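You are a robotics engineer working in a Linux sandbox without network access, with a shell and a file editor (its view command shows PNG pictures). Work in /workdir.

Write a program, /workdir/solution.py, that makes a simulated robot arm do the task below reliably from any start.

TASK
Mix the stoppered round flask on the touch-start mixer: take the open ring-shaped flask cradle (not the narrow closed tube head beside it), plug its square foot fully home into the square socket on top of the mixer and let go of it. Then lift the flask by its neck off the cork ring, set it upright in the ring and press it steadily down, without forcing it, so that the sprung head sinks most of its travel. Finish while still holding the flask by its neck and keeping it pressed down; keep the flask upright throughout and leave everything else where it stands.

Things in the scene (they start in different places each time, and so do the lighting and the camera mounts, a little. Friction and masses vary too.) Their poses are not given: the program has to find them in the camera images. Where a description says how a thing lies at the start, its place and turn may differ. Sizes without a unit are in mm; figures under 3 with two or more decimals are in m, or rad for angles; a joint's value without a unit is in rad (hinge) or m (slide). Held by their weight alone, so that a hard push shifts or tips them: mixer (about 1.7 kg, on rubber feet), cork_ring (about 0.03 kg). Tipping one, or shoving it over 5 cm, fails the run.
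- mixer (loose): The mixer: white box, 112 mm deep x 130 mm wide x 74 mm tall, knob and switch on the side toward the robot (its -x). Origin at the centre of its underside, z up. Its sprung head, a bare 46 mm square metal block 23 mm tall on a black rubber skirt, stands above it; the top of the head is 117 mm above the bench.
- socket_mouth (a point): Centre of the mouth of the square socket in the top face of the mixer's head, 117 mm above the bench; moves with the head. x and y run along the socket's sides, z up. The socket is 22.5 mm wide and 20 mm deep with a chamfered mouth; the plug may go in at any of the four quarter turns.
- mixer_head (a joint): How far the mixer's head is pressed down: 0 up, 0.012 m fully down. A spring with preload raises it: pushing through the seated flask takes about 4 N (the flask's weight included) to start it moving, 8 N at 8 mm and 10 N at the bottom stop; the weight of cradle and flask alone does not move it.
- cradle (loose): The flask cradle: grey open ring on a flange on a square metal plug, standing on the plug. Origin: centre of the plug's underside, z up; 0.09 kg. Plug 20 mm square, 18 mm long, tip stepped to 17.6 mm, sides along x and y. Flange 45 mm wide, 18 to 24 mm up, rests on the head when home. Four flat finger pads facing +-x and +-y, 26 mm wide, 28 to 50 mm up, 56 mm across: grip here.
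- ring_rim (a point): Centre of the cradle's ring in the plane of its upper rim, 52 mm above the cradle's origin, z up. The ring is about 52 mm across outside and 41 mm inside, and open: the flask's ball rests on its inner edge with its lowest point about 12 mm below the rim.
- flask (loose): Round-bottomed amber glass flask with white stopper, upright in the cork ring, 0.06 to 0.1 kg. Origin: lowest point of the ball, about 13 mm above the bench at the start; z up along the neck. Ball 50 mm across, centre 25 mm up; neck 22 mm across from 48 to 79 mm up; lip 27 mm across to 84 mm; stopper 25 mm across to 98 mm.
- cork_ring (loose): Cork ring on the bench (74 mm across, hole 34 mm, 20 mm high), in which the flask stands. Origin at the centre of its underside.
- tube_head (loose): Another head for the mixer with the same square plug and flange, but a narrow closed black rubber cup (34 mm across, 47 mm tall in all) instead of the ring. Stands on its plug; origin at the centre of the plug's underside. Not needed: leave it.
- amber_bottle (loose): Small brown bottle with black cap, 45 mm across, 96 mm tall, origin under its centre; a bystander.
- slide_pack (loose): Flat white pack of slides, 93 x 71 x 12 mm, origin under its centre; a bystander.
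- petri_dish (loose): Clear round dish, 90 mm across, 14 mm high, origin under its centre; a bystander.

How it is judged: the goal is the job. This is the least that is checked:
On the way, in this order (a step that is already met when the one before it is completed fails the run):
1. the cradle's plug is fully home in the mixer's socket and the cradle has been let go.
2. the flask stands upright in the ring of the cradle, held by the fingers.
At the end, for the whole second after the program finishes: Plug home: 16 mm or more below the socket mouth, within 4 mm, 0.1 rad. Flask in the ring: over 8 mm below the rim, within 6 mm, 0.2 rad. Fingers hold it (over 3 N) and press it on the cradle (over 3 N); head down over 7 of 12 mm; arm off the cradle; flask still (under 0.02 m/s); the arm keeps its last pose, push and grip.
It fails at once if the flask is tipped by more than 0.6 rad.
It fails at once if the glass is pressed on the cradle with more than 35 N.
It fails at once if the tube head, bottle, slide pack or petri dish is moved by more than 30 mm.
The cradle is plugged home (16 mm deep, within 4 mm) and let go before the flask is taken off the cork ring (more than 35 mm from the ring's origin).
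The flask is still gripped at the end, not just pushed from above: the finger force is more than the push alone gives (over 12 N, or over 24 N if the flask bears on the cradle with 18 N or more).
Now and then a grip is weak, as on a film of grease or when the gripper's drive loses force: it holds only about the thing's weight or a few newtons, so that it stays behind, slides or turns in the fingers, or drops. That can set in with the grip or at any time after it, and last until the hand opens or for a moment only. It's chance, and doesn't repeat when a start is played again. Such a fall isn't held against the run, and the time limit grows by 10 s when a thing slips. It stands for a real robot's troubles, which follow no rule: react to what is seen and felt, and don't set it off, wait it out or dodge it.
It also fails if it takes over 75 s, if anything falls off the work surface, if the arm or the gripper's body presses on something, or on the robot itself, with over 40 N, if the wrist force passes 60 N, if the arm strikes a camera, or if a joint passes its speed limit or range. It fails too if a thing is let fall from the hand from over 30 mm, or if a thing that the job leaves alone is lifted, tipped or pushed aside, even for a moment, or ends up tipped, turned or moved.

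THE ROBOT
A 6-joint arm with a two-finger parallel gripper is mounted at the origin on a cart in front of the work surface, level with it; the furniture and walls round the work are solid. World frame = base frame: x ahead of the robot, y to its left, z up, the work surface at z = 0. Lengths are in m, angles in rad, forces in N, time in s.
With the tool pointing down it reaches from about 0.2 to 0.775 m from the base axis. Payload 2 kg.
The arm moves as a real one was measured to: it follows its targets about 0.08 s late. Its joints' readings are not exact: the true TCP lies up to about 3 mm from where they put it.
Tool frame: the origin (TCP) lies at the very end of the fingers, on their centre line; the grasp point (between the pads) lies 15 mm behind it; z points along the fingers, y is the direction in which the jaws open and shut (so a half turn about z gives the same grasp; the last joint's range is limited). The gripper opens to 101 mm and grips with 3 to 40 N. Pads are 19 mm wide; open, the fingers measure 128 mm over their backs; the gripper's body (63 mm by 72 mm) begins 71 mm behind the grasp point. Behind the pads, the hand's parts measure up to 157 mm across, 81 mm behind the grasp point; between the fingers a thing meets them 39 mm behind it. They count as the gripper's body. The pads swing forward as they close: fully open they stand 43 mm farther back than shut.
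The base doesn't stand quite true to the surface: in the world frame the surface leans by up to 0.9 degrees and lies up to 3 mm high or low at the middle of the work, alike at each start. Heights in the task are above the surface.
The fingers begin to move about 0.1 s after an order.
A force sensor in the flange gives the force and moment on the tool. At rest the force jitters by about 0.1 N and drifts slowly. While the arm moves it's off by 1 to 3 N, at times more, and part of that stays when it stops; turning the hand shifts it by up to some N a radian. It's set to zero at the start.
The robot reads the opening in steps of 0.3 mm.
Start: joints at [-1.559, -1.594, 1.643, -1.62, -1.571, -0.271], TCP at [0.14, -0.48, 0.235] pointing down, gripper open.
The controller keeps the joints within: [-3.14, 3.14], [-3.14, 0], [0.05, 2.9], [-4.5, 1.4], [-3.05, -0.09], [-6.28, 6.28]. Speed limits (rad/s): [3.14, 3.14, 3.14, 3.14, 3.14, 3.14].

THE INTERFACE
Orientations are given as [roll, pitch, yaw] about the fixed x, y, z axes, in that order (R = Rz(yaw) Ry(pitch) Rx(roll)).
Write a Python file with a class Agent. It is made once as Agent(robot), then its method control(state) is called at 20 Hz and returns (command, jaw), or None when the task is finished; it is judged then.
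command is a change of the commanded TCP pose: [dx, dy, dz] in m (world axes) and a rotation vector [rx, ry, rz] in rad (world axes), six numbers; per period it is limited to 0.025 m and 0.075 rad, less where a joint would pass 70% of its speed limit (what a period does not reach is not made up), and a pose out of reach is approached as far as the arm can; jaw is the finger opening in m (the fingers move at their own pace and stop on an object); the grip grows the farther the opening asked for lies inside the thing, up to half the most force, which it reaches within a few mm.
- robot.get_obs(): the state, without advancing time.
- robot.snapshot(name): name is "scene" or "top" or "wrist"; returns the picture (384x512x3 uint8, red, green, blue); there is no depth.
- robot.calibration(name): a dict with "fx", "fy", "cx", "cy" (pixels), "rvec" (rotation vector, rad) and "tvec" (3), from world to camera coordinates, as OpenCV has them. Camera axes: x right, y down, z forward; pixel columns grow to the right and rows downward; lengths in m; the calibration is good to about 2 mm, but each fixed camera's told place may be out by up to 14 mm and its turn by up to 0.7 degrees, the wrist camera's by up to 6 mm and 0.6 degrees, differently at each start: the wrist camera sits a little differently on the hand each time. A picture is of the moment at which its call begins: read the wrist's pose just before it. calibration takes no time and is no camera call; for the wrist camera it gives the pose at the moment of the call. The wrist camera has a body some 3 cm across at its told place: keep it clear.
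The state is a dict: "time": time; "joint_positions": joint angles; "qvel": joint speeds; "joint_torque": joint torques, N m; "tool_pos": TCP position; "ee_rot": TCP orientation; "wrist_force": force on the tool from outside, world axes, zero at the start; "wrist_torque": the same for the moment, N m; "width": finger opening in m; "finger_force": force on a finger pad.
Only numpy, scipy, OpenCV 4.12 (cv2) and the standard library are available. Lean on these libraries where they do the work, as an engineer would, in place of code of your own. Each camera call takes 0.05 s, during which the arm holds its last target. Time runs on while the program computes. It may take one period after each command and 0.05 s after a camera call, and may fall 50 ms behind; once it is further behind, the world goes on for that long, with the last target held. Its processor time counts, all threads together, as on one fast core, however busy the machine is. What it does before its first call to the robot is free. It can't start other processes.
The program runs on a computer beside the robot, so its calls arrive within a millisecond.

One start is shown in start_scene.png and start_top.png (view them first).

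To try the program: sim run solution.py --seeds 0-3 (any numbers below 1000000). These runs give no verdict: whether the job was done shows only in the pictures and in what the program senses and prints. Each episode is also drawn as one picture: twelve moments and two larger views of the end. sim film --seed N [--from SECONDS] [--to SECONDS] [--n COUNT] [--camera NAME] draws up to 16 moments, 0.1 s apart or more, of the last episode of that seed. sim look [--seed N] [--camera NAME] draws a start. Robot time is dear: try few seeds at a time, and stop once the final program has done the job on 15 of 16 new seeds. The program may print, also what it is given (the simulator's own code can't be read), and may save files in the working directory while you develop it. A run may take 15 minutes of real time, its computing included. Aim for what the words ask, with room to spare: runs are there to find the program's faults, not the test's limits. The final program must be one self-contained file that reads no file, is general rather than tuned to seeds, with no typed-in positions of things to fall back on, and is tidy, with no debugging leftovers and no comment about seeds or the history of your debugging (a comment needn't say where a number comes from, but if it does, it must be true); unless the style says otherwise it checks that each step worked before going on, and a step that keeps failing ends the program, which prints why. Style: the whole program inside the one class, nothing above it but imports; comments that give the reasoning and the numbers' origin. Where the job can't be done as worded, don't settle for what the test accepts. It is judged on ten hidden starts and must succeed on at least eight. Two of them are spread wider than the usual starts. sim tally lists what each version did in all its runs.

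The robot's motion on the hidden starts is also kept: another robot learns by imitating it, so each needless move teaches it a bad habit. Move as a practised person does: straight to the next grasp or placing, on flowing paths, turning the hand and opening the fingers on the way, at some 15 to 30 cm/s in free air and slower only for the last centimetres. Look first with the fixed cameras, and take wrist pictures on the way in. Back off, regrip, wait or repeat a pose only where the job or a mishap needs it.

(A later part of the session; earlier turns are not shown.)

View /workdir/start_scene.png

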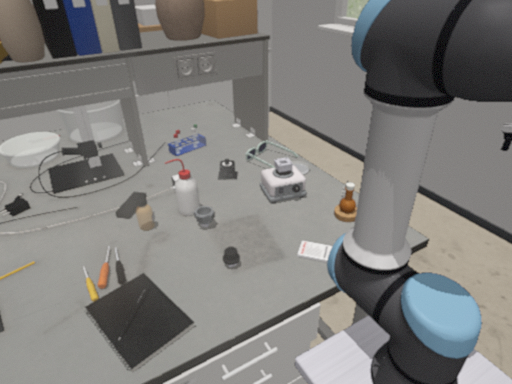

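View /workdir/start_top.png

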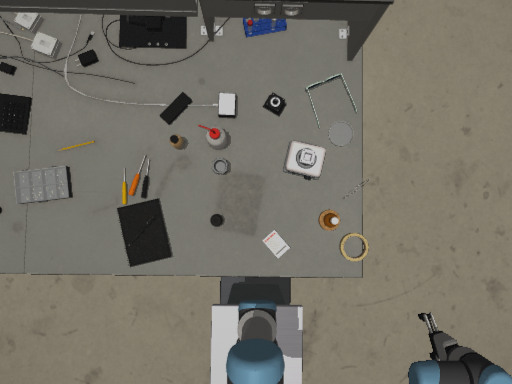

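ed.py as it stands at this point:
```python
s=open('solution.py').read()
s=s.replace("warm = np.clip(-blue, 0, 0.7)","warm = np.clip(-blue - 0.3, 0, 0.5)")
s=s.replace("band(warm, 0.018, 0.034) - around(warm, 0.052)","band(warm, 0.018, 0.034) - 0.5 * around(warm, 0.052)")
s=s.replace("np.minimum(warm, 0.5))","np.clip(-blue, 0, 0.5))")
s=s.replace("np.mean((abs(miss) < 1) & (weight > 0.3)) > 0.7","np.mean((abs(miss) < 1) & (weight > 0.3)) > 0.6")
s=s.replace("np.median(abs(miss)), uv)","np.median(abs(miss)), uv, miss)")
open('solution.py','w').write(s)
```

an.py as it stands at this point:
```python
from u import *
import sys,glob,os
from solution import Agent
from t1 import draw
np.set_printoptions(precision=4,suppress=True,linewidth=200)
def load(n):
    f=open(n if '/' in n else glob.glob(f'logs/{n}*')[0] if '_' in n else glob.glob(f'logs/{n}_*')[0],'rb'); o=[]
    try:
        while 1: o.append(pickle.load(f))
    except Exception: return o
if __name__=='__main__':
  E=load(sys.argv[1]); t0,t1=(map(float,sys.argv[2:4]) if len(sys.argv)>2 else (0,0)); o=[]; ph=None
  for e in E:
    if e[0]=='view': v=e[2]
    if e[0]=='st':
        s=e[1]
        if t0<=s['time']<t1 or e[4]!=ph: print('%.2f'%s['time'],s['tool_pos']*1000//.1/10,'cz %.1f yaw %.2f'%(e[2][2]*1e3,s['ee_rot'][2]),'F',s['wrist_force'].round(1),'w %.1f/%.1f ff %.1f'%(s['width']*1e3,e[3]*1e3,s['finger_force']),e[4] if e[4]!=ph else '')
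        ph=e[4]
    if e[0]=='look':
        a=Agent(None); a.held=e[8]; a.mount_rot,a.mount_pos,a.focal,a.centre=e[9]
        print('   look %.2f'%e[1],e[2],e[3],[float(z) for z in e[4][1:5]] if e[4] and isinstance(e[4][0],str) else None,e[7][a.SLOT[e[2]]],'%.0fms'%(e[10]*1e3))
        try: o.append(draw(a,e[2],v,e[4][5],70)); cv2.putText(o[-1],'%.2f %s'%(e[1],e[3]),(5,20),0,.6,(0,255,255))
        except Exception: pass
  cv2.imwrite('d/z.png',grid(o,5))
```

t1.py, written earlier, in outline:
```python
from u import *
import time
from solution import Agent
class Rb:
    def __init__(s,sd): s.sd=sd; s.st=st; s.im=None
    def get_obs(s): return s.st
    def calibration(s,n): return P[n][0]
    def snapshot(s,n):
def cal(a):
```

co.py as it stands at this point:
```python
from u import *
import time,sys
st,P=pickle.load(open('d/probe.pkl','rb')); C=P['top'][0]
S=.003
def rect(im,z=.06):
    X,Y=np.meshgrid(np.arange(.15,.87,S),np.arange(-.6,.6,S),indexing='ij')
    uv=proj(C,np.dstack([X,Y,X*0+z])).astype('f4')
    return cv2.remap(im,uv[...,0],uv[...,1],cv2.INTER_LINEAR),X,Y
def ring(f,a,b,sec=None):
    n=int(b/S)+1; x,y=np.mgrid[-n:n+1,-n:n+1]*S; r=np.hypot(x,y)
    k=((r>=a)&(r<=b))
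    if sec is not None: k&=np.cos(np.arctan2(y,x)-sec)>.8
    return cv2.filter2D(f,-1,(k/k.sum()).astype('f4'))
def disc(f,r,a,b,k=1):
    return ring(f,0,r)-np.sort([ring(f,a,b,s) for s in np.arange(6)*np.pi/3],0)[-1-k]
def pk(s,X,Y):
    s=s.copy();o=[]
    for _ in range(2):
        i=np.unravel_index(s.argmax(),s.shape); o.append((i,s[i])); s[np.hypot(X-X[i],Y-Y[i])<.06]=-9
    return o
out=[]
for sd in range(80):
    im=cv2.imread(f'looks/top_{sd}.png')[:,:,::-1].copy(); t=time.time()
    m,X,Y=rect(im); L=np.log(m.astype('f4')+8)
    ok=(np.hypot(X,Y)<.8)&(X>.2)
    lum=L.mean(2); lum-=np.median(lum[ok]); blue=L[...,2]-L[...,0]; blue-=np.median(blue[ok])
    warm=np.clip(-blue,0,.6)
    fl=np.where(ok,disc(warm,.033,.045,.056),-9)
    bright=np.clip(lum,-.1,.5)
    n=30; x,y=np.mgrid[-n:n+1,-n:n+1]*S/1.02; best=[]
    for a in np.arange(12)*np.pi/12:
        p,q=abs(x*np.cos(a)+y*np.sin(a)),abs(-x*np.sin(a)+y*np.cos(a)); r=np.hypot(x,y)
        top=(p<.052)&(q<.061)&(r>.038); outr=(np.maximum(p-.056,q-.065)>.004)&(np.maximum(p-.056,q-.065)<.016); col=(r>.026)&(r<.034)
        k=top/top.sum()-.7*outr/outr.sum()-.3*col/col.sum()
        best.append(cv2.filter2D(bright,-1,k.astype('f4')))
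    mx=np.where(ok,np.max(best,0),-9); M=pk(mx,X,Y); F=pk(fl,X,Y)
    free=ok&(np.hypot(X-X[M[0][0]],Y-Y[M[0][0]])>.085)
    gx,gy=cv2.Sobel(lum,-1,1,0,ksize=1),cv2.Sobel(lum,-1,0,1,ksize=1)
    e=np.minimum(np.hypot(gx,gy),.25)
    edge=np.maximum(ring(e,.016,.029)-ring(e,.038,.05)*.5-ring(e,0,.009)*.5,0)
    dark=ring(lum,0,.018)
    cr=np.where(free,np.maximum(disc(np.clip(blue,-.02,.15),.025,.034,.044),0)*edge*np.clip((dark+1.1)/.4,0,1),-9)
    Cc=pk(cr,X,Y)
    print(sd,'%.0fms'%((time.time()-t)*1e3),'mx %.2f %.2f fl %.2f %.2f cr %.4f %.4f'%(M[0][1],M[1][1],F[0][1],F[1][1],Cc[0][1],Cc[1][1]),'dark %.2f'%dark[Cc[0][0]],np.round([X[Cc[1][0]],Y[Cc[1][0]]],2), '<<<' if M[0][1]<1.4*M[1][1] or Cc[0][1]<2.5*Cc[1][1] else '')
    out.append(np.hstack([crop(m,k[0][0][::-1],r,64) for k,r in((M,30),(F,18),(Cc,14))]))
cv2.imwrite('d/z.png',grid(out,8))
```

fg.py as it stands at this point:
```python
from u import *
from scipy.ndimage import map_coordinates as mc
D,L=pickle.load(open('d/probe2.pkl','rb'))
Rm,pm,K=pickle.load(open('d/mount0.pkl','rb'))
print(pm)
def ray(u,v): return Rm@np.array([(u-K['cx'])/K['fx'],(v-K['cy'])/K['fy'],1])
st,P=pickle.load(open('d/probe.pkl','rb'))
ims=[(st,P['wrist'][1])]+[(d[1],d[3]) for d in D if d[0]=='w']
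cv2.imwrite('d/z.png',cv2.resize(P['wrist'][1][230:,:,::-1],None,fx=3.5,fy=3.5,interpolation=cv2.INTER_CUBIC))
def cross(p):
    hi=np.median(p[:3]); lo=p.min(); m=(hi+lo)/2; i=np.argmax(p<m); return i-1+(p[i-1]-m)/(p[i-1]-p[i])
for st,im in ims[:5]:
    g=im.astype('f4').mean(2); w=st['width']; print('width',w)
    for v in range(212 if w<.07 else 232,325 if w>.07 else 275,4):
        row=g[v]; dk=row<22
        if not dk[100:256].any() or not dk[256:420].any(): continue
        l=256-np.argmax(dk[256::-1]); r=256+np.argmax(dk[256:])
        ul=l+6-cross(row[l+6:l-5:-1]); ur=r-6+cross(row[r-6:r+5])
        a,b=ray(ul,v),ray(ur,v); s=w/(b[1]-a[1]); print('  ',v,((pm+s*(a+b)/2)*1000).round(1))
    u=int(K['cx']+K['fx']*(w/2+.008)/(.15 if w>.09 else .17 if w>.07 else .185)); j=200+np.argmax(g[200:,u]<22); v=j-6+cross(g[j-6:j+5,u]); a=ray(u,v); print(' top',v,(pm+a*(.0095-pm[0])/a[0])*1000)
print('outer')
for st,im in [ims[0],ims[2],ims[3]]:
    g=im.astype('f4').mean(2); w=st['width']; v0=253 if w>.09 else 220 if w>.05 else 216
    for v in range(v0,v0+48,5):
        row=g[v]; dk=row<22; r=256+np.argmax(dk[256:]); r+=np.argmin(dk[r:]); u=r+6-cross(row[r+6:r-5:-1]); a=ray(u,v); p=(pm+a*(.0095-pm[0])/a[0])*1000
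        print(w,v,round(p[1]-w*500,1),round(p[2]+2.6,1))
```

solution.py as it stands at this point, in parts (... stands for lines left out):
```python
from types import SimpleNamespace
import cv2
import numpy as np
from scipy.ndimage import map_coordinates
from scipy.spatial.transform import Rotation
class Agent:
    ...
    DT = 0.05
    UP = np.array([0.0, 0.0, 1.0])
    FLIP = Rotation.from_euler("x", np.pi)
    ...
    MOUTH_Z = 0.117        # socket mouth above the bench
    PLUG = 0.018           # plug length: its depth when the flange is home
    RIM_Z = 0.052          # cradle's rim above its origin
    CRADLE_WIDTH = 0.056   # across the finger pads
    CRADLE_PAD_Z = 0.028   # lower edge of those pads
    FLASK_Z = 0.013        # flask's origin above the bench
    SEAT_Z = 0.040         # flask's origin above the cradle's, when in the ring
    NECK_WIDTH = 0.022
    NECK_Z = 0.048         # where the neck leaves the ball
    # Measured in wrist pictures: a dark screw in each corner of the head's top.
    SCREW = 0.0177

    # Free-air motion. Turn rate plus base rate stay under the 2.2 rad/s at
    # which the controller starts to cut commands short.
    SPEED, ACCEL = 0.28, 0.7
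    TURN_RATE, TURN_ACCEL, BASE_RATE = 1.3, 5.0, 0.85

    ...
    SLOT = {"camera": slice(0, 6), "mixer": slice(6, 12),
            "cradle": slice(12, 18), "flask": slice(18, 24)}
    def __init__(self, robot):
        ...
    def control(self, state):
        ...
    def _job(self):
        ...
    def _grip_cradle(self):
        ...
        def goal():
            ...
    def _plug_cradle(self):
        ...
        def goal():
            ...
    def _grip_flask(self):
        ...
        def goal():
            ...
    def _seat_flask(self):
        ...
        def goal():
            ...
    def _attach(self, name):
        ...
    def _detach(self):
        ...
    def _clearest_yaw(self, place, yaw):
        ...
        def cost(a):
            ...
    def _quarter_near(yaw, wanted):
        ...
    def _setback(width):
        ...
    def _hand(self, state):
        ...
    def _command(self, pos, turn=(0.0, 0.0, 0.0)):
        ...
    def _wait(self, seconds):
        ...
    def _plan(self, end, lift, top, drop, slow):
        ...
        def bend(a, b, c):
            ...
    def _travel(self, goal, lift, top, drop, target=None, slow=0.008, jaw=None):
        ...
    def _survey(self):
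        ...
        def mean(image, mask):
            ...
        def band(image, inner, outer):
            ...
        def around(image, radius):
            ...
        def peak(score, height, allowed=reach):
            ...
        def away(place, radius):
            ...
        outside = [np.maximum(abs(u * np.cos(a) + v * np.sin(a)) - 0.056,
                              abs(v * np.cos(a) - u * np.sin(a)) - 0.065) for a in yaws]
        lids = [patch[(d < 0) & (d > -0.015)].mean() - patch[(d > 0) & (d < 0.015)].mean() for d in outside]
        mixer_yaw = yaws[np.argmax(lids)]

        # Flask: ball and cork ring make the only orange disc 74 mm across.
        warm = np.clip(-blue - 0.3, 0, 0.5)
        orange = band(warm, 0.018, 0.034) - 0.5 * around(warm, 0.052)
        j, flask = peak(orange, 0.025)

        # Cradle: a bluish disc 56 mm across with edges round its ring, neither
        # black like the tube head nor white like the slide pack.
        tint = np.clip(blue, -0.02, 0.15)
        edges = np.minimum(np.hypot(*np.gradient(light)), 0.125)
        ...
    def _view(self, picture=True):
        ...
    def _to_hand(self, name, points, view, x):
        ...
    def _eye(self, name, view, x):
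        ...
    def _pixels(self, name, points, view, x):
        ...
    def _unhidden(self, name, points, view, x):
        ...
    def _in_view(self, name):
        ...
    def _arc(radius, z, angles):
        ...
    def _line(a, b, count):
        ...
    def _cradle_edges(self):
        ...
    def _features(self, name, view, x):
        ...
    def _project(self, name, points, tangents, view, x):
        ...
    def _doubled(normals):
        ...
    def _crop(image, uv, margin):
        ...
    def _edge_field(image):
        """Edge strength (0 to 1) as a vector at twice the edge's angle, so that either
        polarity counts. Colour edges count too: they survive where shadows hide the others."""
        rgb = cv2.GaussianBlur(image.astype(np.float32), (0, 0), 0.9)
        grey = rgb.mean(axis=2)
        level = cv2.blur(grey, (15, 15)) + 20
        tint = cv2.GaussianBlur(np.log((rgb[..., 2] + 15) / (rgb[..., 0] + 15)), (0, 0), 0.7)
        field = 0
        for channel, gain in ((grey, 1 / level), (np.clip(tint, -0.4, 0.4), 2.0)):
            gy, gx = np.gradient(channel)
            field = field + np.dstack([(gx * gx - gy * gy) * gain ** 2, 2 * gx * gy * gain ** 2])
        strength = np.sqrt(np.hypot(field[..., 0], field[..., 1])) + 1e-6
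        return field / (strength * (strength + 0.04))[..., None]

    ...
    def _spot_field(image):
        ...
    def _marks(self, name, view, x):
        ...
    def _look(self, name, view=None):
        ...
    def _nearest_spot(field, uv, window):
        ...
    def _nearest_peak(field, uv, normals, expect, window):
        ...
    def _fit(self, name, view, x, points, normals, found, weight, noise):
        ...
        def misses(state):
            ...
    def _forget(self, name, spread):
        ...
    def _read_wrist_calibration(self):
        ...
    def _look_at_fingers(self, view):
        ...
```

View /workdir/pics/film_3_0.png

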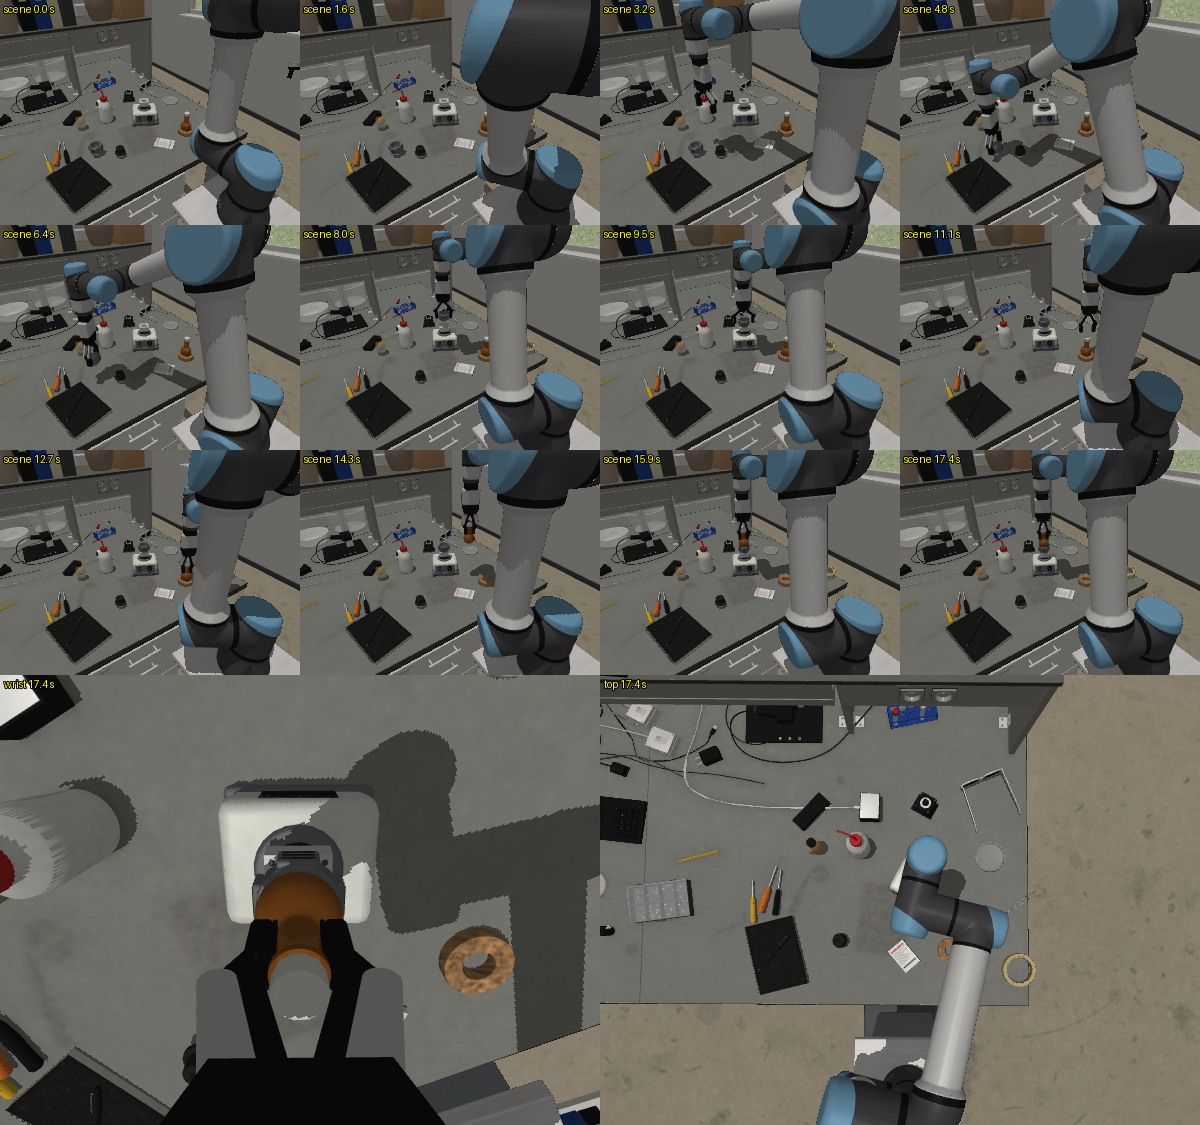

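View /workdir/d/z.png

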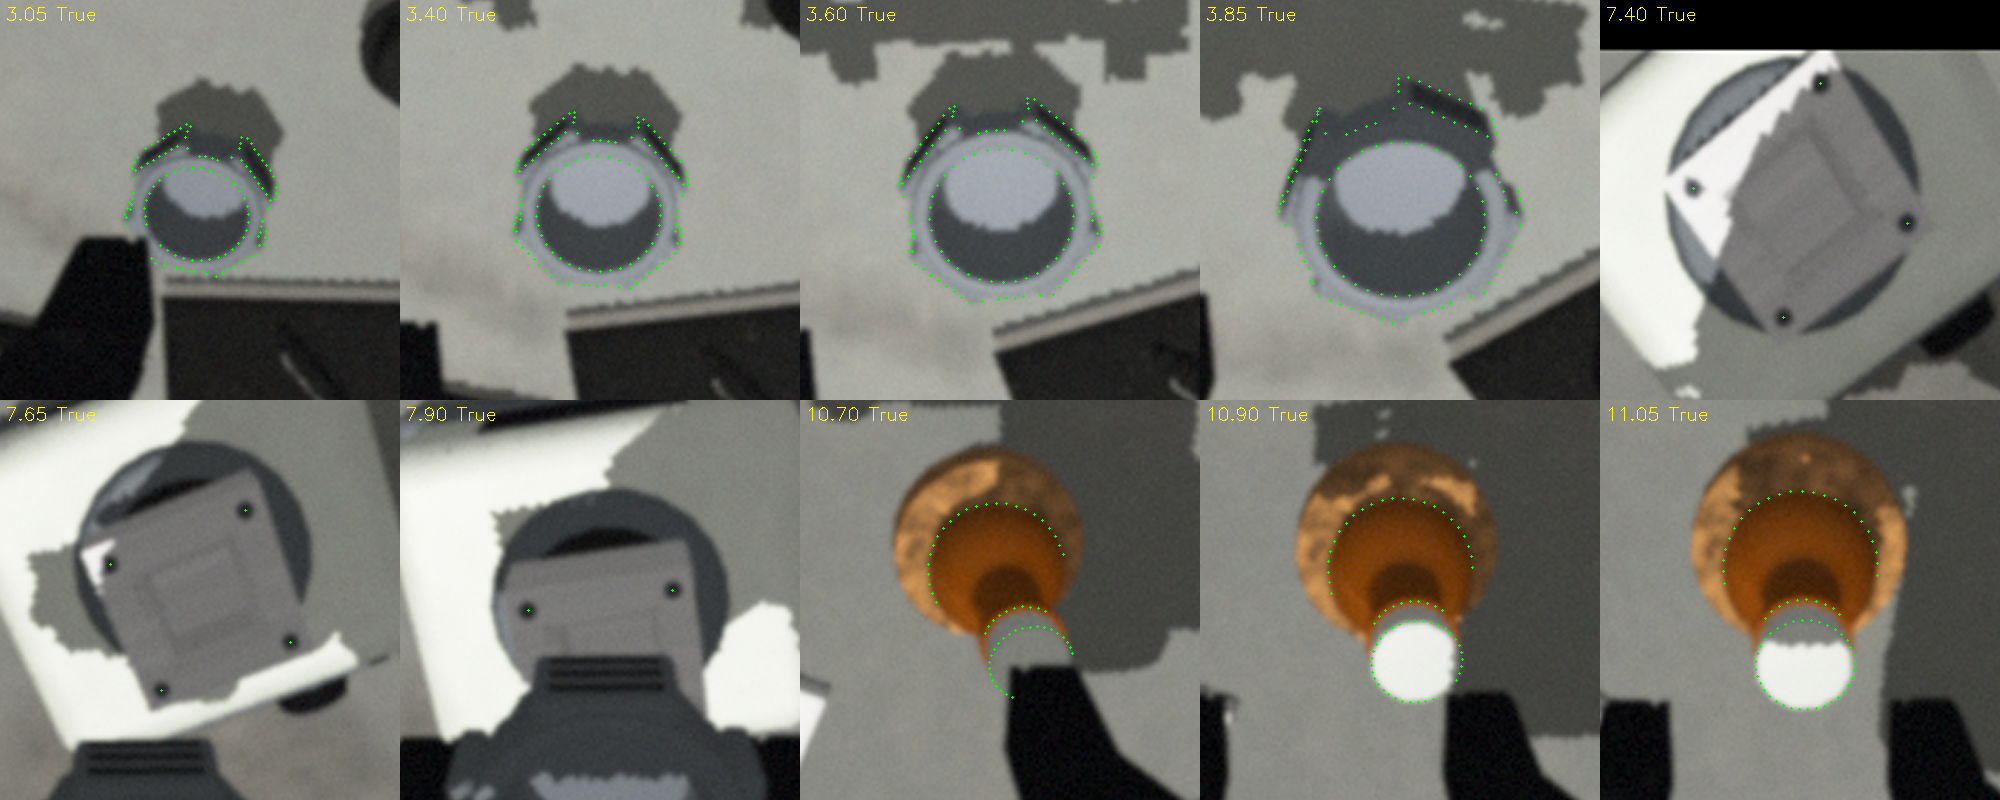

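```bash
cd /workdir; cat > ed.py <<'E'
s=open('solution.py').read()
s=s.replace("band(warm, 0.018, 0.034) - 0.5 * around(warm, 0.052)","band(warm, 0.018, 0.034) - around(-warm, 0.027) - around(warm, 0.052)")
s=s.replace("SCREW = 0.0177","SCREW = 0.0178")
open('solution.py','w').write(s)
E
python3 ed.py;  python3 t1.py | sed -n 42,45p
cat solution.py devtail.py > exp.py; cat >> exp.py <<'E'

_B2=Agent
class Agent(_B2):
    def mv(s,dz,v=.001):
        n=max(int(abs(dz)/v),1)
        for _ in range(n): yield s._command(s.pos+dz/n*s.UP)
    def _grip_flask(self):
        flask = self.x[self.SLOT["flask"]]; rot = self.rot
        goal=lambda:(flask[:3] + (self.NECK_Z+.005 - self._setback(self.NECK_WIDTH)) * self.UP, rot)
        yield from self._travel(goal, lift=0.03, top=self.pos[2] + 0.07, drop=0.06, target="flask", jaw=0.044)
        for h in (5,3.5,2.5,1.5,.5):
            yield from self.mv(goal()[0][2]+(h-5)/1000-self.pos[2])
            self.jaw=.014; yield from self._wait(.6); a=self.state
            self.jaw=0; yield from self._wait(.3); b=self.state; self._view()
            print(h,[(round(s['width']*1e3,1),round(s['finger_force'],1),s['wrist_force'].round(1).tolist()) for s in (a,b)])
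            if h!=.5: self.jaw=.034; yield from self._wait(.35)
        self._attach('flask')
    def _seat_flask(self):
        cradle, flask = self.x[self.SLOT["cradle"]], self.x[self.SLOT["flask"]]; rot=self.rot
        goal=lambda:(cradle[:3] + (self.SEAT_Z +.003) * self.UP - rot.apply(flask[:3]), rot)
        yield from self._travel(goal, lift=0.05, top=goal()[0][2] + 0.045, drop=0.02)
        yield from self._wait(.3); print('expected contact',self.pos[2]-.003); self._view()
        while self.state['wrist_force'][2]<13: yield from self.mv(-.0005)
        yield from self.mv(.003); yield from self._wait(.5); self._view()
E
sim run exp.py --seeds 1; python3 an.py 1 0 99 > d/o.txt; grep look d/o.txt; grep -B8 -A3 "_plug_cradle/_wait" d/o.txt; tail -65 d/o.txt
```

```text
[ 0.1713  0.2859  0.0017  0.0003  0.137   1.      0.0929  0.492  -0.1678 -0.576   0.398   0.0854  0.3628 -0.2772]
[0.332  0.7174 0.0105 0.0025 0.3683 5.     0.113  0.7354 0.1113 1.1519 0.674  0.3524 0.6367 0.4861]
[1.6154 2.1735 2.1749 2.1962 2.2003]
[1.0201 1.0674 1.0683 1.0783 1.0833]
seed 1: ran (24.5 s)
  peaks (forces smoothed over 0.04 s; joint_speed as a share of its limit): {'wrist_N': 13.41, 'joint_speed': 0.39}
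  printed:
    log 1_403322.pkl
    5 [(25.6, 17.5, [0.1, 0.3, 1.5]), (25.6, 17.5, [0.1, 0.3, 1.8])]
    3.5 [(25.3, 17.5, [-0.1, 0.6, 1.0]), (25.3, 17.5, [0.2, 0.5, 1.0])]
    2.5 [(22.7, 15.3, [0.3, 0.0, 0.0]), (22.7, 15.3, [-0.0, 0.3, -0.1])]
    1.5 [(22.2, 13.9, [-0.8, 0.0, 2.8]), (22.2, 13.9, [-0.8, 0.2, 2.9])]
    0.5 [(21.6, 16.4, [-0.3, 0.5, 1.3]), (21.6, 16.4, [-0.6, 0.7, 1.5])]
    expected contact 0.18584275841656217
seed 1 drawn, picture: /workdir/pics/film_4_1.png
1 run
   look 3.25 cradle True [0.44, 0.66, 100.0, 40.0] [ 0.571   0.327  -0.0039  0.0008 -0.0001 -0.3591] 92ms
   look 3.60 cradle True [0.48, 0.71, 126.0, 9.0] [ 0.5716  0.3269 -0.0055 -0.0048 -0.0032 -0.3624] 24ms
   look 3.80 cradle True [0.52, 0.71, 126.0, 7.0] [ 0.5716  0.3267 -0.0066 -0.0085 -0.0016 -0.3602] 20ms
   look 4.00 cradle True [0.49, 0.73, 125.0, 6.0] [ 0.5717  0.3264 -0.0071 -0.0129 -0.0023 -0.3589] 16ms
   look 7.75 mixer True [0.45, 1.0, 8.0, 32.0] [ 0.654  -0.0632  0.1163  0.0013 -0.0004 -1.2703] 20ms
   look 8.00 mixer True [0.58, 1.0, 8.0, 7.0] [ 0.6541 -0.063   0.1169  0.0018  0.0022 -1.2688] 12ms
   look 8.20 mixer True [0.58, 1.0, 4.0, 6.0] [ 0.6542 -0.0629  0.117   0.0016  0.0001 -1.2681] 8ms
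   look 10.60 flask True [0.58, 0.75, 59.0, 19.0] [ 0.4508 -0.1636  0.0103  0.0003 -0.008  -0.0174] 20ms
   look 11.00 flask True [0.66, 0.81, 70.0, 8.0] [ 0.4518 -0.1632  0.0116  0.0025 -0.0033  0.041 ] 12ms
   look 11.25 flask True [0.67, 0.76, 70.0, 6.0] [ 0.4518 -0.1629  0.0116  0.0033 -0.0021  0.2283] 16ms
   look 11.45 flask True [0.71, 0.83, 70.0, 6.0] [ 0.452  -0.1628  0.0113  0.0031 -0.0036  0.3165] 20ms
8.80 [654.1 -63.  131. ] cz 126.2 yaw -1.27 F [ 0.1  0.3 -0.6] w 55.7/48.0 ff 21.5 
8.85 [654.1 -63.  129. ] cz 124.2 yaw -1.27 F [ 0.3  0.1 -0.2] w 55.7/48.0 ff 21.5 
8.90 [654.1 -63.  127. ] cz 122.2 yaw -1.27 F [-0.2  0.  -0.6] w 55.7/48.0 ff 21.5 
8.95 [654.1 -63.  125. ] cz 120.2 yaw -1.27 F [-0.1  0.4 -1. ] w 55.7/48.0 ff 21.5 
9.00 [654.1 -63.  123. ] cz 118.2 yaw -1.27 F [ 0.2  0.1 -0.7] w 55.7/48.0 ff 21.5 
9.05 [654.1 -63.  121. ] cz 116.5 yaw -1.27 F [ 0.8  0.3 -0.7] w 55.7/48.0 ff 21.5 
9.10 [654.1 -63.  119.1] cz 116.0 yaw -1.27 F [ 0.1 -0.2 -0.6] w 55.7/48.0 ff 21.5 
9.15 [654.1 -63.  117.4] cz 115.6 yaw -1.27 F [ 0.5  0.1 -0.2] w 55.7/48.0 ff 21.5 
9.20 [654.1 -63.  116.3] cz 115.6 yaw -1.27 F [-0.8  0.8  4.9] w 55.7/48.0 ff 22.0 _plug_cradle/_wait
9.25 [654.3 -63.  116.1] cz 115.6 yaw -1.27 F [-0.6  0.9  4.9] w 55.7/48.0 ff 22.0 
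9.30 [654.3 -63.1 116. ] cz 115.6 yaw -1.27 F [-0.9  0.9  5. ] w 55.7/48.0 ff 22.0 
9.35 [654.3 -63.1 116. ] cz 115.6 yaw -1.27 F [-0.9  0.7  4.6] w 55.7/48.0 ff 22.0 
19.90 [622.3 -78.9 228.8] cz 221.3 yaw -1.27 F [ 0.5  0.9 -0.6] w 21.6/0.0 ff 16.3 
19.95 [632.6 -73.7 226.1] cz 216.8 yaw -1.27 F [ 0.8  0.7 -0.8] w 21.6/0.0 ff 16.3 
20.00 [641.3 -69.4 222.8] cz 211.8 yaw -1.27 F [ 0.8  0.8 -0.5] w 21.6/0.0 ff 16.3 
20.05 [647.8 -66.1 218.7] cz 204.5 yaw -1.27 F [ 0.4  0.8 -0.6] w 21.6/0.0 ff 16.3 
20.10 [651.8 -64.1 213.7] cz 199.5 yaw -1.27 F [ 1.   1.6 -0.7] w 21.6/0.0 ff 16.3 
20.15 [653.6 -63.2 207.8] cz 196.2 yaw -1.27 F [ 0.3  0.5 -0.2] w 21.6/0.0 ff 16.3 
20.20 [653.9 -62.9 202. ] cz 194.2 yaw -1.27 F [ 0.1  1.3 -0.6] w 21.6/0.0 ff 16.4 
20.25 [654.  -62.8 197.7] cz 192.2 yaw -1.27 F [ 0.6  0.6 -1.5] w 21.6/0.0 ff 16.4 
20.30 [654.  -62.9 194.9] cz 190.2 yaw -1.27 F [ 0.1  0.3 -1.5] w 21.6/0.0 ff 16.4 
20.35 [654.  -62.9 192.9] cz 189.4 yaw -1.27 F [ 0.4  0.4 -0.7] w 21.6/0.0 ff 16.3 
20.40 [654.1 -62.9 191. ] cz 188.8 yaw -1.27 F [ 0.1  0.2 -1.1] w 21.6/0.0 ff 16.4 
20.45 [654.1 -62.9 189.8] cz 188.8 yaw -1.27 F [ 0.8  0.3 -1.4] w 21.6/0.0 ff 16.4 _seat_flask/_wait
20.50 [654.  -62.9 189. ] cz 188.8 yaw -1.27 F [ 0.4  0.1 -0.8] w 21.6/0.0 ff 16.3 
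20.55 [654.  -62.9 188.7] cz 188.8 yaw -1.27 F [ 0.5 -0.1 -0.5] w 21.6/0.0 ff 16.3 
20.60 [654.1 -62.9 188.6] cz 188.8 yaw -1.27 F [ 0.3  0.2 -0.3] w 21.6/0.0 ff 16.3 
20.65 [654.1 -63.  188.7] cz 188.8 yaw -1.27 F [ 0.5 -0.1 -0.4] w 21.6/0.0 ff 16.3 
20.70 [654.1 -63.  188.7] cz 188.8 yaw -1.27 F [ 0.6 -0.  -0. ] w 21.6/0.0 ff 16.3 
20.75 [654.1 -63.  188.7] cz 188.3 yaw -1.27 F [ 0.5 -0.3 -0.2] w 21.6/0.0 ff 16.3 _seat_flask/mv
20.85 [654.1 -63.  188.7] cz 187.8 yaw -1.27 F [ 0.3 -0.2 -0.1] w 21.6/0.0 ff 16.3 
20.90 [654.1 -63.  188.4] cz 187.3 yaw -1.27 F [ 0.4 -0.7 -0.3] w 21.6/0.0 ff 16.3 
20.95 [654.1 -62.9 188. ] cz 186.8 yaw -1.27 F [ 0.3  0.1 -0.1] w 21.6/0.0 ff 16.3 
21.00 [654.1 -62.9 187.5] cz 186.3 yaw -1.27 F [0.5 0.7 0.3] w 21.6/0.0 ff 16.4 
21.05 [654.1 -62.9 187. ] cz 185.8 yaw -1.27 F [0.4 0.5 0.4] w 21.6/0.0 ff 16.4 
21.10 [654.1 -62.9 186.5] cz 185.3 yaw -1.27 F [0.3 0.9 1.8] w 21.6/0.0 ff 16.4 
21.15 [654.2 -62.8 186.2] cz 184.8 yaw -1.27 F [0.  1.5 3.3] w 21.6/0.0 ff 16.5 
21.20 [654.3 -62.8 185.8] cz 184.3 yaw -1.27 F [0.1 1.8 3.6] w 21.6/0.0 ff 16.6 
21.25 [654.3 -62.8 185.4] cz 183.8 yaw -1.27 F [-0.   1.6  3.8] w 21.6/0.0 ff 16.6 
21.30 [654.3 -62.8 184.9] cz 183.3 yaw -1.27 F [-0.3  2.   4.4] w 21.6/0.0 ff 16.6 
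21.35 [654.3 -62.8 184.4] cz 182.8 yaw -1.27 F [-0.6  2.   4.5] w 21.6/0.0 ff 16.6 
21.40 [654.3 -62.8 184. ] cz 182.3 yaw -1.27 F [-0.5  2.   4.9] w 21.6/0.0 ff 16.6 
21.45 [654.3 -62.8 183.5] cz 181.8 yaw -1.27 F [-0.5  2.   5.3] w 21.6/0.0 ff 16.6 
21.50 [654.3 -62.8 183. ] cz 181.3 yaw -1.27 F [-1.   2.2  5.6] w 21.6/0.0 ff 16.6 
21.55 [654.3 -62.8 182.5] cz 180.8 yaw -1.27 F [-0.5  2.6  5.9] w 21.6/0.0 ff 16.7 
21.60 [654.3 -62.7 182. ] cz 180.3 yaw -1.27 F [-0.7  1.9  5.8] w 21.6/0.0 ff 16.7 
21.65 [654.3 -62.7 181.6] cz 179.8 yaw -1.27 F [-0.7  2.4  6.1] w 21.6/0.0 ff 16.7 
21.70 [654.3 -62.7 181.1] cz 179.3 yaw -1.27 F [-0.9  2.   6.5] w 21.6/0.0 ff 16.7 
21.75 [654.3 -62.7 180.6] cz 178.8 yaw -1.27 F [-0.7  2.2  6.6] w 21.6/0.0 ff 16.7 
21.80 [654.4 -62.7 180.1] cz 178.3 yaw -1.27 F [-0.5  2.5  7. ] w 21.6/0.0 ff 16.7 
21.85 [654.4 -62.7 179.7] cz 177.8 yaw -1.27 F [-0.7  2.4  7.2] w 21.6/0.0 ff 16.7 
21.90 [654.4 -62.7 179.2] cz 177.3 yaw -1.27 F [-1.1  2.4  7.5] w 21.6/0.0 ff 16.8 
21.95 [654.4 -62.7 178.7] cz 176.8 yaw -1.27 F [-1.   2.2  7.1] w 21.6/0.0 ff 16.8 
22.00 [654.4 -62.7 178.2] cz 176.3 yaw -1.27 F [-1.1  2.1  7.3] w 21.6/0.0 ff 16.8 
22.05 [654.4 -62.8 177.8] cz 175.8 yaw -1.27 F [-0.8  2.   7.6] w 21.6/0.0 ff 16.8 
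22.10 [654.4 -62.8 177.3] cz 175.3 yaw -1.27 F [-0.9  2.6  8.1] w 21.6/0.0 ff 16.8 
22.15 [654.4 -62.8 176.8] cz 174.8 yaw -1.27 F [-1.1  2.5  8.2] w 21.6/0.0 ff 16.8 
22.20 [654.4 -62.8 176.3] cz 174.3 yaw -1.27 F [-1.2  2.1  8.7] w 21.6/0.0 ff 16.9 
22.25 [654.4 -62.8 175.9] cz 173.8 yaw -1.27 F [-0.8  2.4  8.8] w 21.6/0.0 ff 16.9 
22.30 [654.4 -62.8 175.4] cz 173.3 yaw -1.27 F [-1.   2.4  9.3] w 21.6/0.0 ff 16.9 
22.35 [654.4 -62.8 174.9] cz 172.8 yaw -1.27 F [-1.3  2.2  9.6] w 21.6/0.0 ff 16.9 
22.40 [654.4 -62.8 174.4] cz 172.3 yaw -1.27 F [-1.5  2.7  9.6] w 21.6/0.0 ff 16.9 
22.45 [654.5 -62.8 174. ] cz 171.8 yaw -1.27 F [-1.4  2.3  9.6] w 21.6/0.0 ff 16.9 
22.50 [654.5 -62.8 173.5] cz 172.8 yaw -1.27 F [-2.1  2.6 13.4] w 21.6/0.0 ff 17.4 
22.55 [654.5 -62.8 173.4] cz 173.8 yaw -1.27 F [-2.5  2.7 14.4] w 21.6/0.0 ff 17.6 
22.60 [654.4 -62.8 173.6] cz 174.8 yaw -1.27 F [-1.7  2.9  9.3] w 21.6/0.0 ff 17.1 
22.65 [654.4 -62.7 174.2] cz 174.8 yaw -1.27 F [-1.7  2.3  8.9] w 21.6/0.0 ff 17.1 _seat_flask/_wait
22.70 [654.4 -62.8 175.1] cz 174.8 yaw -1.27 F [-1.5  2.1  8.5] w 21.6/0.0 ff 17.0 
22.75 [654.4 -62.8 175.5] cz 174.8 yaw -1.27 F [-1.2  2.5  8.1] w 21.6/0.0 ff 17.0 
22.80 [654.4 -62.8 175.6] cz 174.8 yaw -1.27 F [-1.2  2.7  8. ] w 21.6/0.0 ff 17.0 
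22.85 [654.4 -62.7 175.6] cz 174.8 yaw -1.27 F [-0.8  2.3  7.9] w 21.6/0.0 ff 17.0 
22.90 [654.4 -62.7 175.6] cz 174.8 yaw -1.27 F [-0.8  2.6  8.2] w 21.6/0.0 ff 17.0 
22.95 [654.4 -62.7 175.6] cz 174.8 yaw -1.27 F [-0.8  2.6  8.3] w 21.6/0.0 ff 17.0 
23.00 [654.4 -62.7 175.6] cz 174.8 yaw -1.27 F [-1.   2.4  8.2] w 21.6/0.0 ff 17.0 
23.05 [654.4 -62.7 175.6] cz 174.8 yaw -1.27 F [-0.9  2.7  8. ] w 21.6/0.0 ff 17.0 
23.10 [654.4 -62.7 175.6] cz 174.8 yaw -1.27 F [-0.9  2.4  8.3] w 21.6/0.0 ff 17.0 
23.15 [654.4 -62.7 175.6] cz 174.8 yaw -1.27 F [-1.2  2.5  8.4] w 21.6/0.0 ff 17.0
```

```bash
cd /workdir; cat > t2.py <<'E'
from t1 import *
import sys,glob
np.set_printoptions(precision=4,suppress=True,linewidth=200)
Z=[];N=len(glob.glob('looks/top_*'))
for sd in range(N):
    a=Agent(Rb(sd)); a._survey(); Z.append([*a.dbg,*a.x[[6,7,11,12,13,18,19]]])
Z=np.array(Z); o=[]
print(Z.min(0),Z.max(0),sep='\n')
for r in (Z[:,1]/Z[:,4],Z[:,2]/Z[:,3],Z[:,0]):
  for sd in np.argsort(r)[:5]:
    print(sd,round(r[sd],2),Z[sd]); im=cv2.imread(f'looks/top_{sd}.png')
    for k in (5,8,10): cv2.circle(im,tuple(proj(P['top'][0],[*Z[sd,k:k+2],.05]).round().astype(int).tolist()),16,(0,255,0))
    o.append(cv2.resize(im[70:290,100:390],None,fx=1.35,fy=1.35))
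cv2.imwrite('d/z.png',grid(o,5))
E
for s in $(seq 80 159); do f=$(sim look --seed $s --camera top | sed 's/picture: //'); mv $f looks/top_$s.png; done; python3 t2.py
```

View /workdir/d/z.png

```text
[ 0.1208  0.2859  0.0017  0.0003  0.137   0.492  -0.1678 -1.5184  0.3889  0.0733  0.3628 -0.2772]
[0.332  0.7319 0.0105 0.0025 0.3714 0.7354 0.1113 1.1519 0.674  0.3524 0.6367 0.4861]
24 1.02 [ 0.1952  0.335   0.0092  0.0006  0.3284  0.6464 -0.1054  0.      0.5254  0.1916  0.4797 -0.1356]
122 1.06 [ 0.2504  0.3611  0.0066  0.0005  0.3417  0.6642 -0.1054 -0.3142  0.4496  0.0763  0.4705 -0.1633]
63 1.07 [ 0.1937  0.2961  0.0036  0.0016  0.2774  0.5424 -0.0045  0.      0.5406  0.2432  0.3905 -0.2064]
35 1.07 [ 0.2351  0.3154  0.0051  0.001   0.2952  0.5929 -0.0965  0.576   0.5193  0.0854  0.4797 -0.2002]
58 1.08 [ 0.1713  0.3157  0.0055  0.0013  0.2927  0.682  -0.0282 -0.3665  0.5102  0.1188  0.5813  0.4861]
25 1.62 [ 0.1788  0.3899  0.0017  0.0011  0.296   0.6196  0.0312 -0.3142  0.5254  0.2735  0.5413 -0.1325]
86 1.95 [ 0.2372  0.3422  0.0019  0.001   0.3056  0.685  -0.0134 -0.1571  0.4587  0.1886  0.6029 -0.1479]
72 2.17 [ 0.2238  0.3345  0.0026  0.0012  0.2999  0.5692  0.049  -0.3665  0.5527  0.2796  0.4982 -0.1941]
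26 2.17 [ 0.202   0.491   0.0047  0.0022  0.3117  0.5454 -0.1321  0.      0.492   0.1764  0.4182 -0.1541]
31 2.2 [ 0.2683  0.6049  0.0035  0.0016  0.3179  0.7117 -0.0638  0.      0.5861  0.3311  0.412  -0.1356]
94 0.12 [ 0.1208  0.6788  0.0052  0.001   0.2952  0.5603  0.0727  1.0472  0.4496  0.225   0.5505 -0.1725]
111 0.12 [ 0.1228  0.655   0.0068  0.0005  0.3263  0.6256 -0.0431  0.2094  0.5193  0.0733  0.4059 -0.2125]
154 0.16 [ 0.1594  0.6002  0.0057  0.0006  0.3352  0.5484  0.0608 -0.4189  0.6558  0.228   0.5475 -0.2095]
99 0.16 [ 0.1639  0.5942  0.0036  0.0012  0.3029  0.6167 -0.1024  0.6283  0.5284  0.3038  0.5136 -0.1787]
151 0.17 [ 0.1677  0.4095  0.0049  0.0009  0.303   0.7057 -0.1232  0.1047  0.5163  0.2765  0.5721 -0.1941]
```

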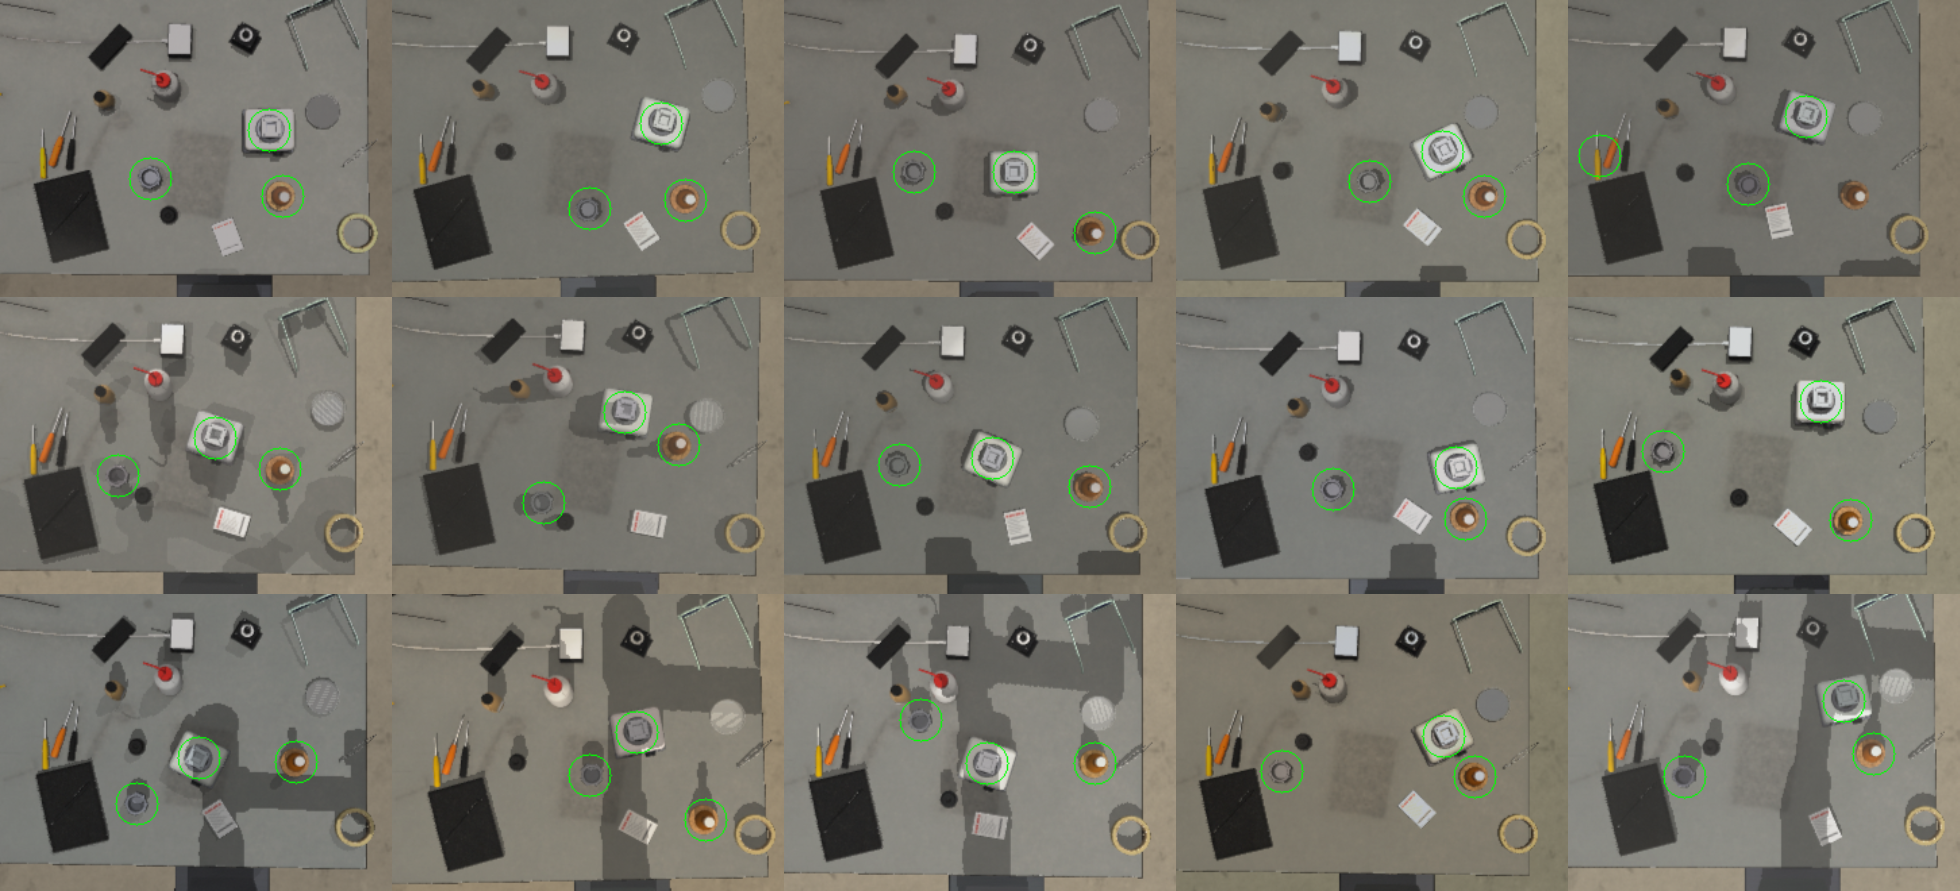

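```bash
cd /workdir; sed -i 's/level = cv2.blur(grey, (15, 15))/level = cv2.blur(grey, (31, 31))/' solution.py; cat > t3.py <<'E'
from t1 import *
from scipy.optimize import least_squares
np.set_printoptions(precision=4,suppress=True,linewidth=200)
D,L=pickle.load(open('d/probe2.pkl','rb'))
a=Agent(Rb(None)); cal(a); a._survey(); V={n:[] for n in ('mixer','flask','cradle')}
for d in D[:-1]:
    a.state=a.robot.st=d[1]; a.robot.im=d[3]; a.jaw=d[1]['width'] if d[0]!='w_mv' else 1
    for n in V:
        if a._in_view(n):
            v=a._view()
            if a._look(n,v):
                pts,uv,nr,ex=a._marks(n,v,a.x)
                if n=='mixer':
                    f=a._spot_field(v.image); pts,nr=np.repeat(pts,2,0),np.tile(np.eye(2),(len(pts),1)); uv=np.repeat(uv,2,0); ex=np.ones((len(uv),1))
                else: f=a._edge_field(v.image)
                fo,w=a._nearest_peak(f,uv,nr,ex,2); k=w>.35; V[n].append((v,pts[k],fo[k],nr[k]))
def cls(n,p):
    r=np.hypot(p[:,0],p[:,1])
    if n=='mixer': return np.zeros(len(p),int)
    if n=='flask': return np.where(abs(p[:,2]-.098)<1e-6,1,np.where(abs(p[:,2]-.084)<1e-6,2,3))
    return np.where(r<.021,4,np.where(p[:,2]>.051,5,np.where(p[:,2]>.0499,6,np.where(p[:,2]<.0281,7,8))))
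def res(z):
    o=[(z[:6]-a.x[:6])/np.array([.0003]*3+[.003]*3)*.5,z[24:]/.002*.1,(z[6:24]-a.x[6:24])/.02*.1]
    for n in V:
        for v,p,fo,nr in V[n]:
            c=cls(n,p); d=p*[1,1,0]; d[c==3]=p[c==3]-[0,0,.025]; d/=np.linalg.norm(d,axis=1)[:,None]
            o.append(((fo-a._pixels(n,p+d*z[24+c,None],v,z[:24]))*nr).sum(1)*(2 if n=='mixer' else 1))
    return np.concatenate(o)
r=least_squares(res,np.r_[a.x,np.zeros(9)],x_scale=.001,loss='cauchy',f_scale=.5,max_nfev=25)
print(a.x.reshape(4,6),r.x[:24].reshape(4,6),r.x[24:]*1e3,sep='\n')
E
python3 t3.py
```

```text
[[ 0.0039  0.002  -0.0032 -0.006   0.0039 -0.0021]
 [ 0.6182 -0.0194  0.1163 -0.0073 -0.0151 -0.4868]
 [ 0.5115  0.285  -0.0089 -0.0071  0.0079 -0.7495]
 [ 0.4166 -0.1273  0.0089 -0.008  -0.0036  0.2577]]
[[ 0.0029  0.002  -0.0032 -0.0058 -0.0007 -0.0003]
 [ 0.6184 -0.0193  0.116  -0.0101 -0.0199 -0.4844]
 [ 0.5121  0.2832 -0.0078 -0.0143 -0.0007 -0.7461]
 [ 0.4174 -0.1282  0.01   -0.0109 -0.0055  0.1018]]
[-0.0038 -0.2779  0.6996  0.3561  0.333  -0.4708 -0.243  -0.5827 -0.4702]
```

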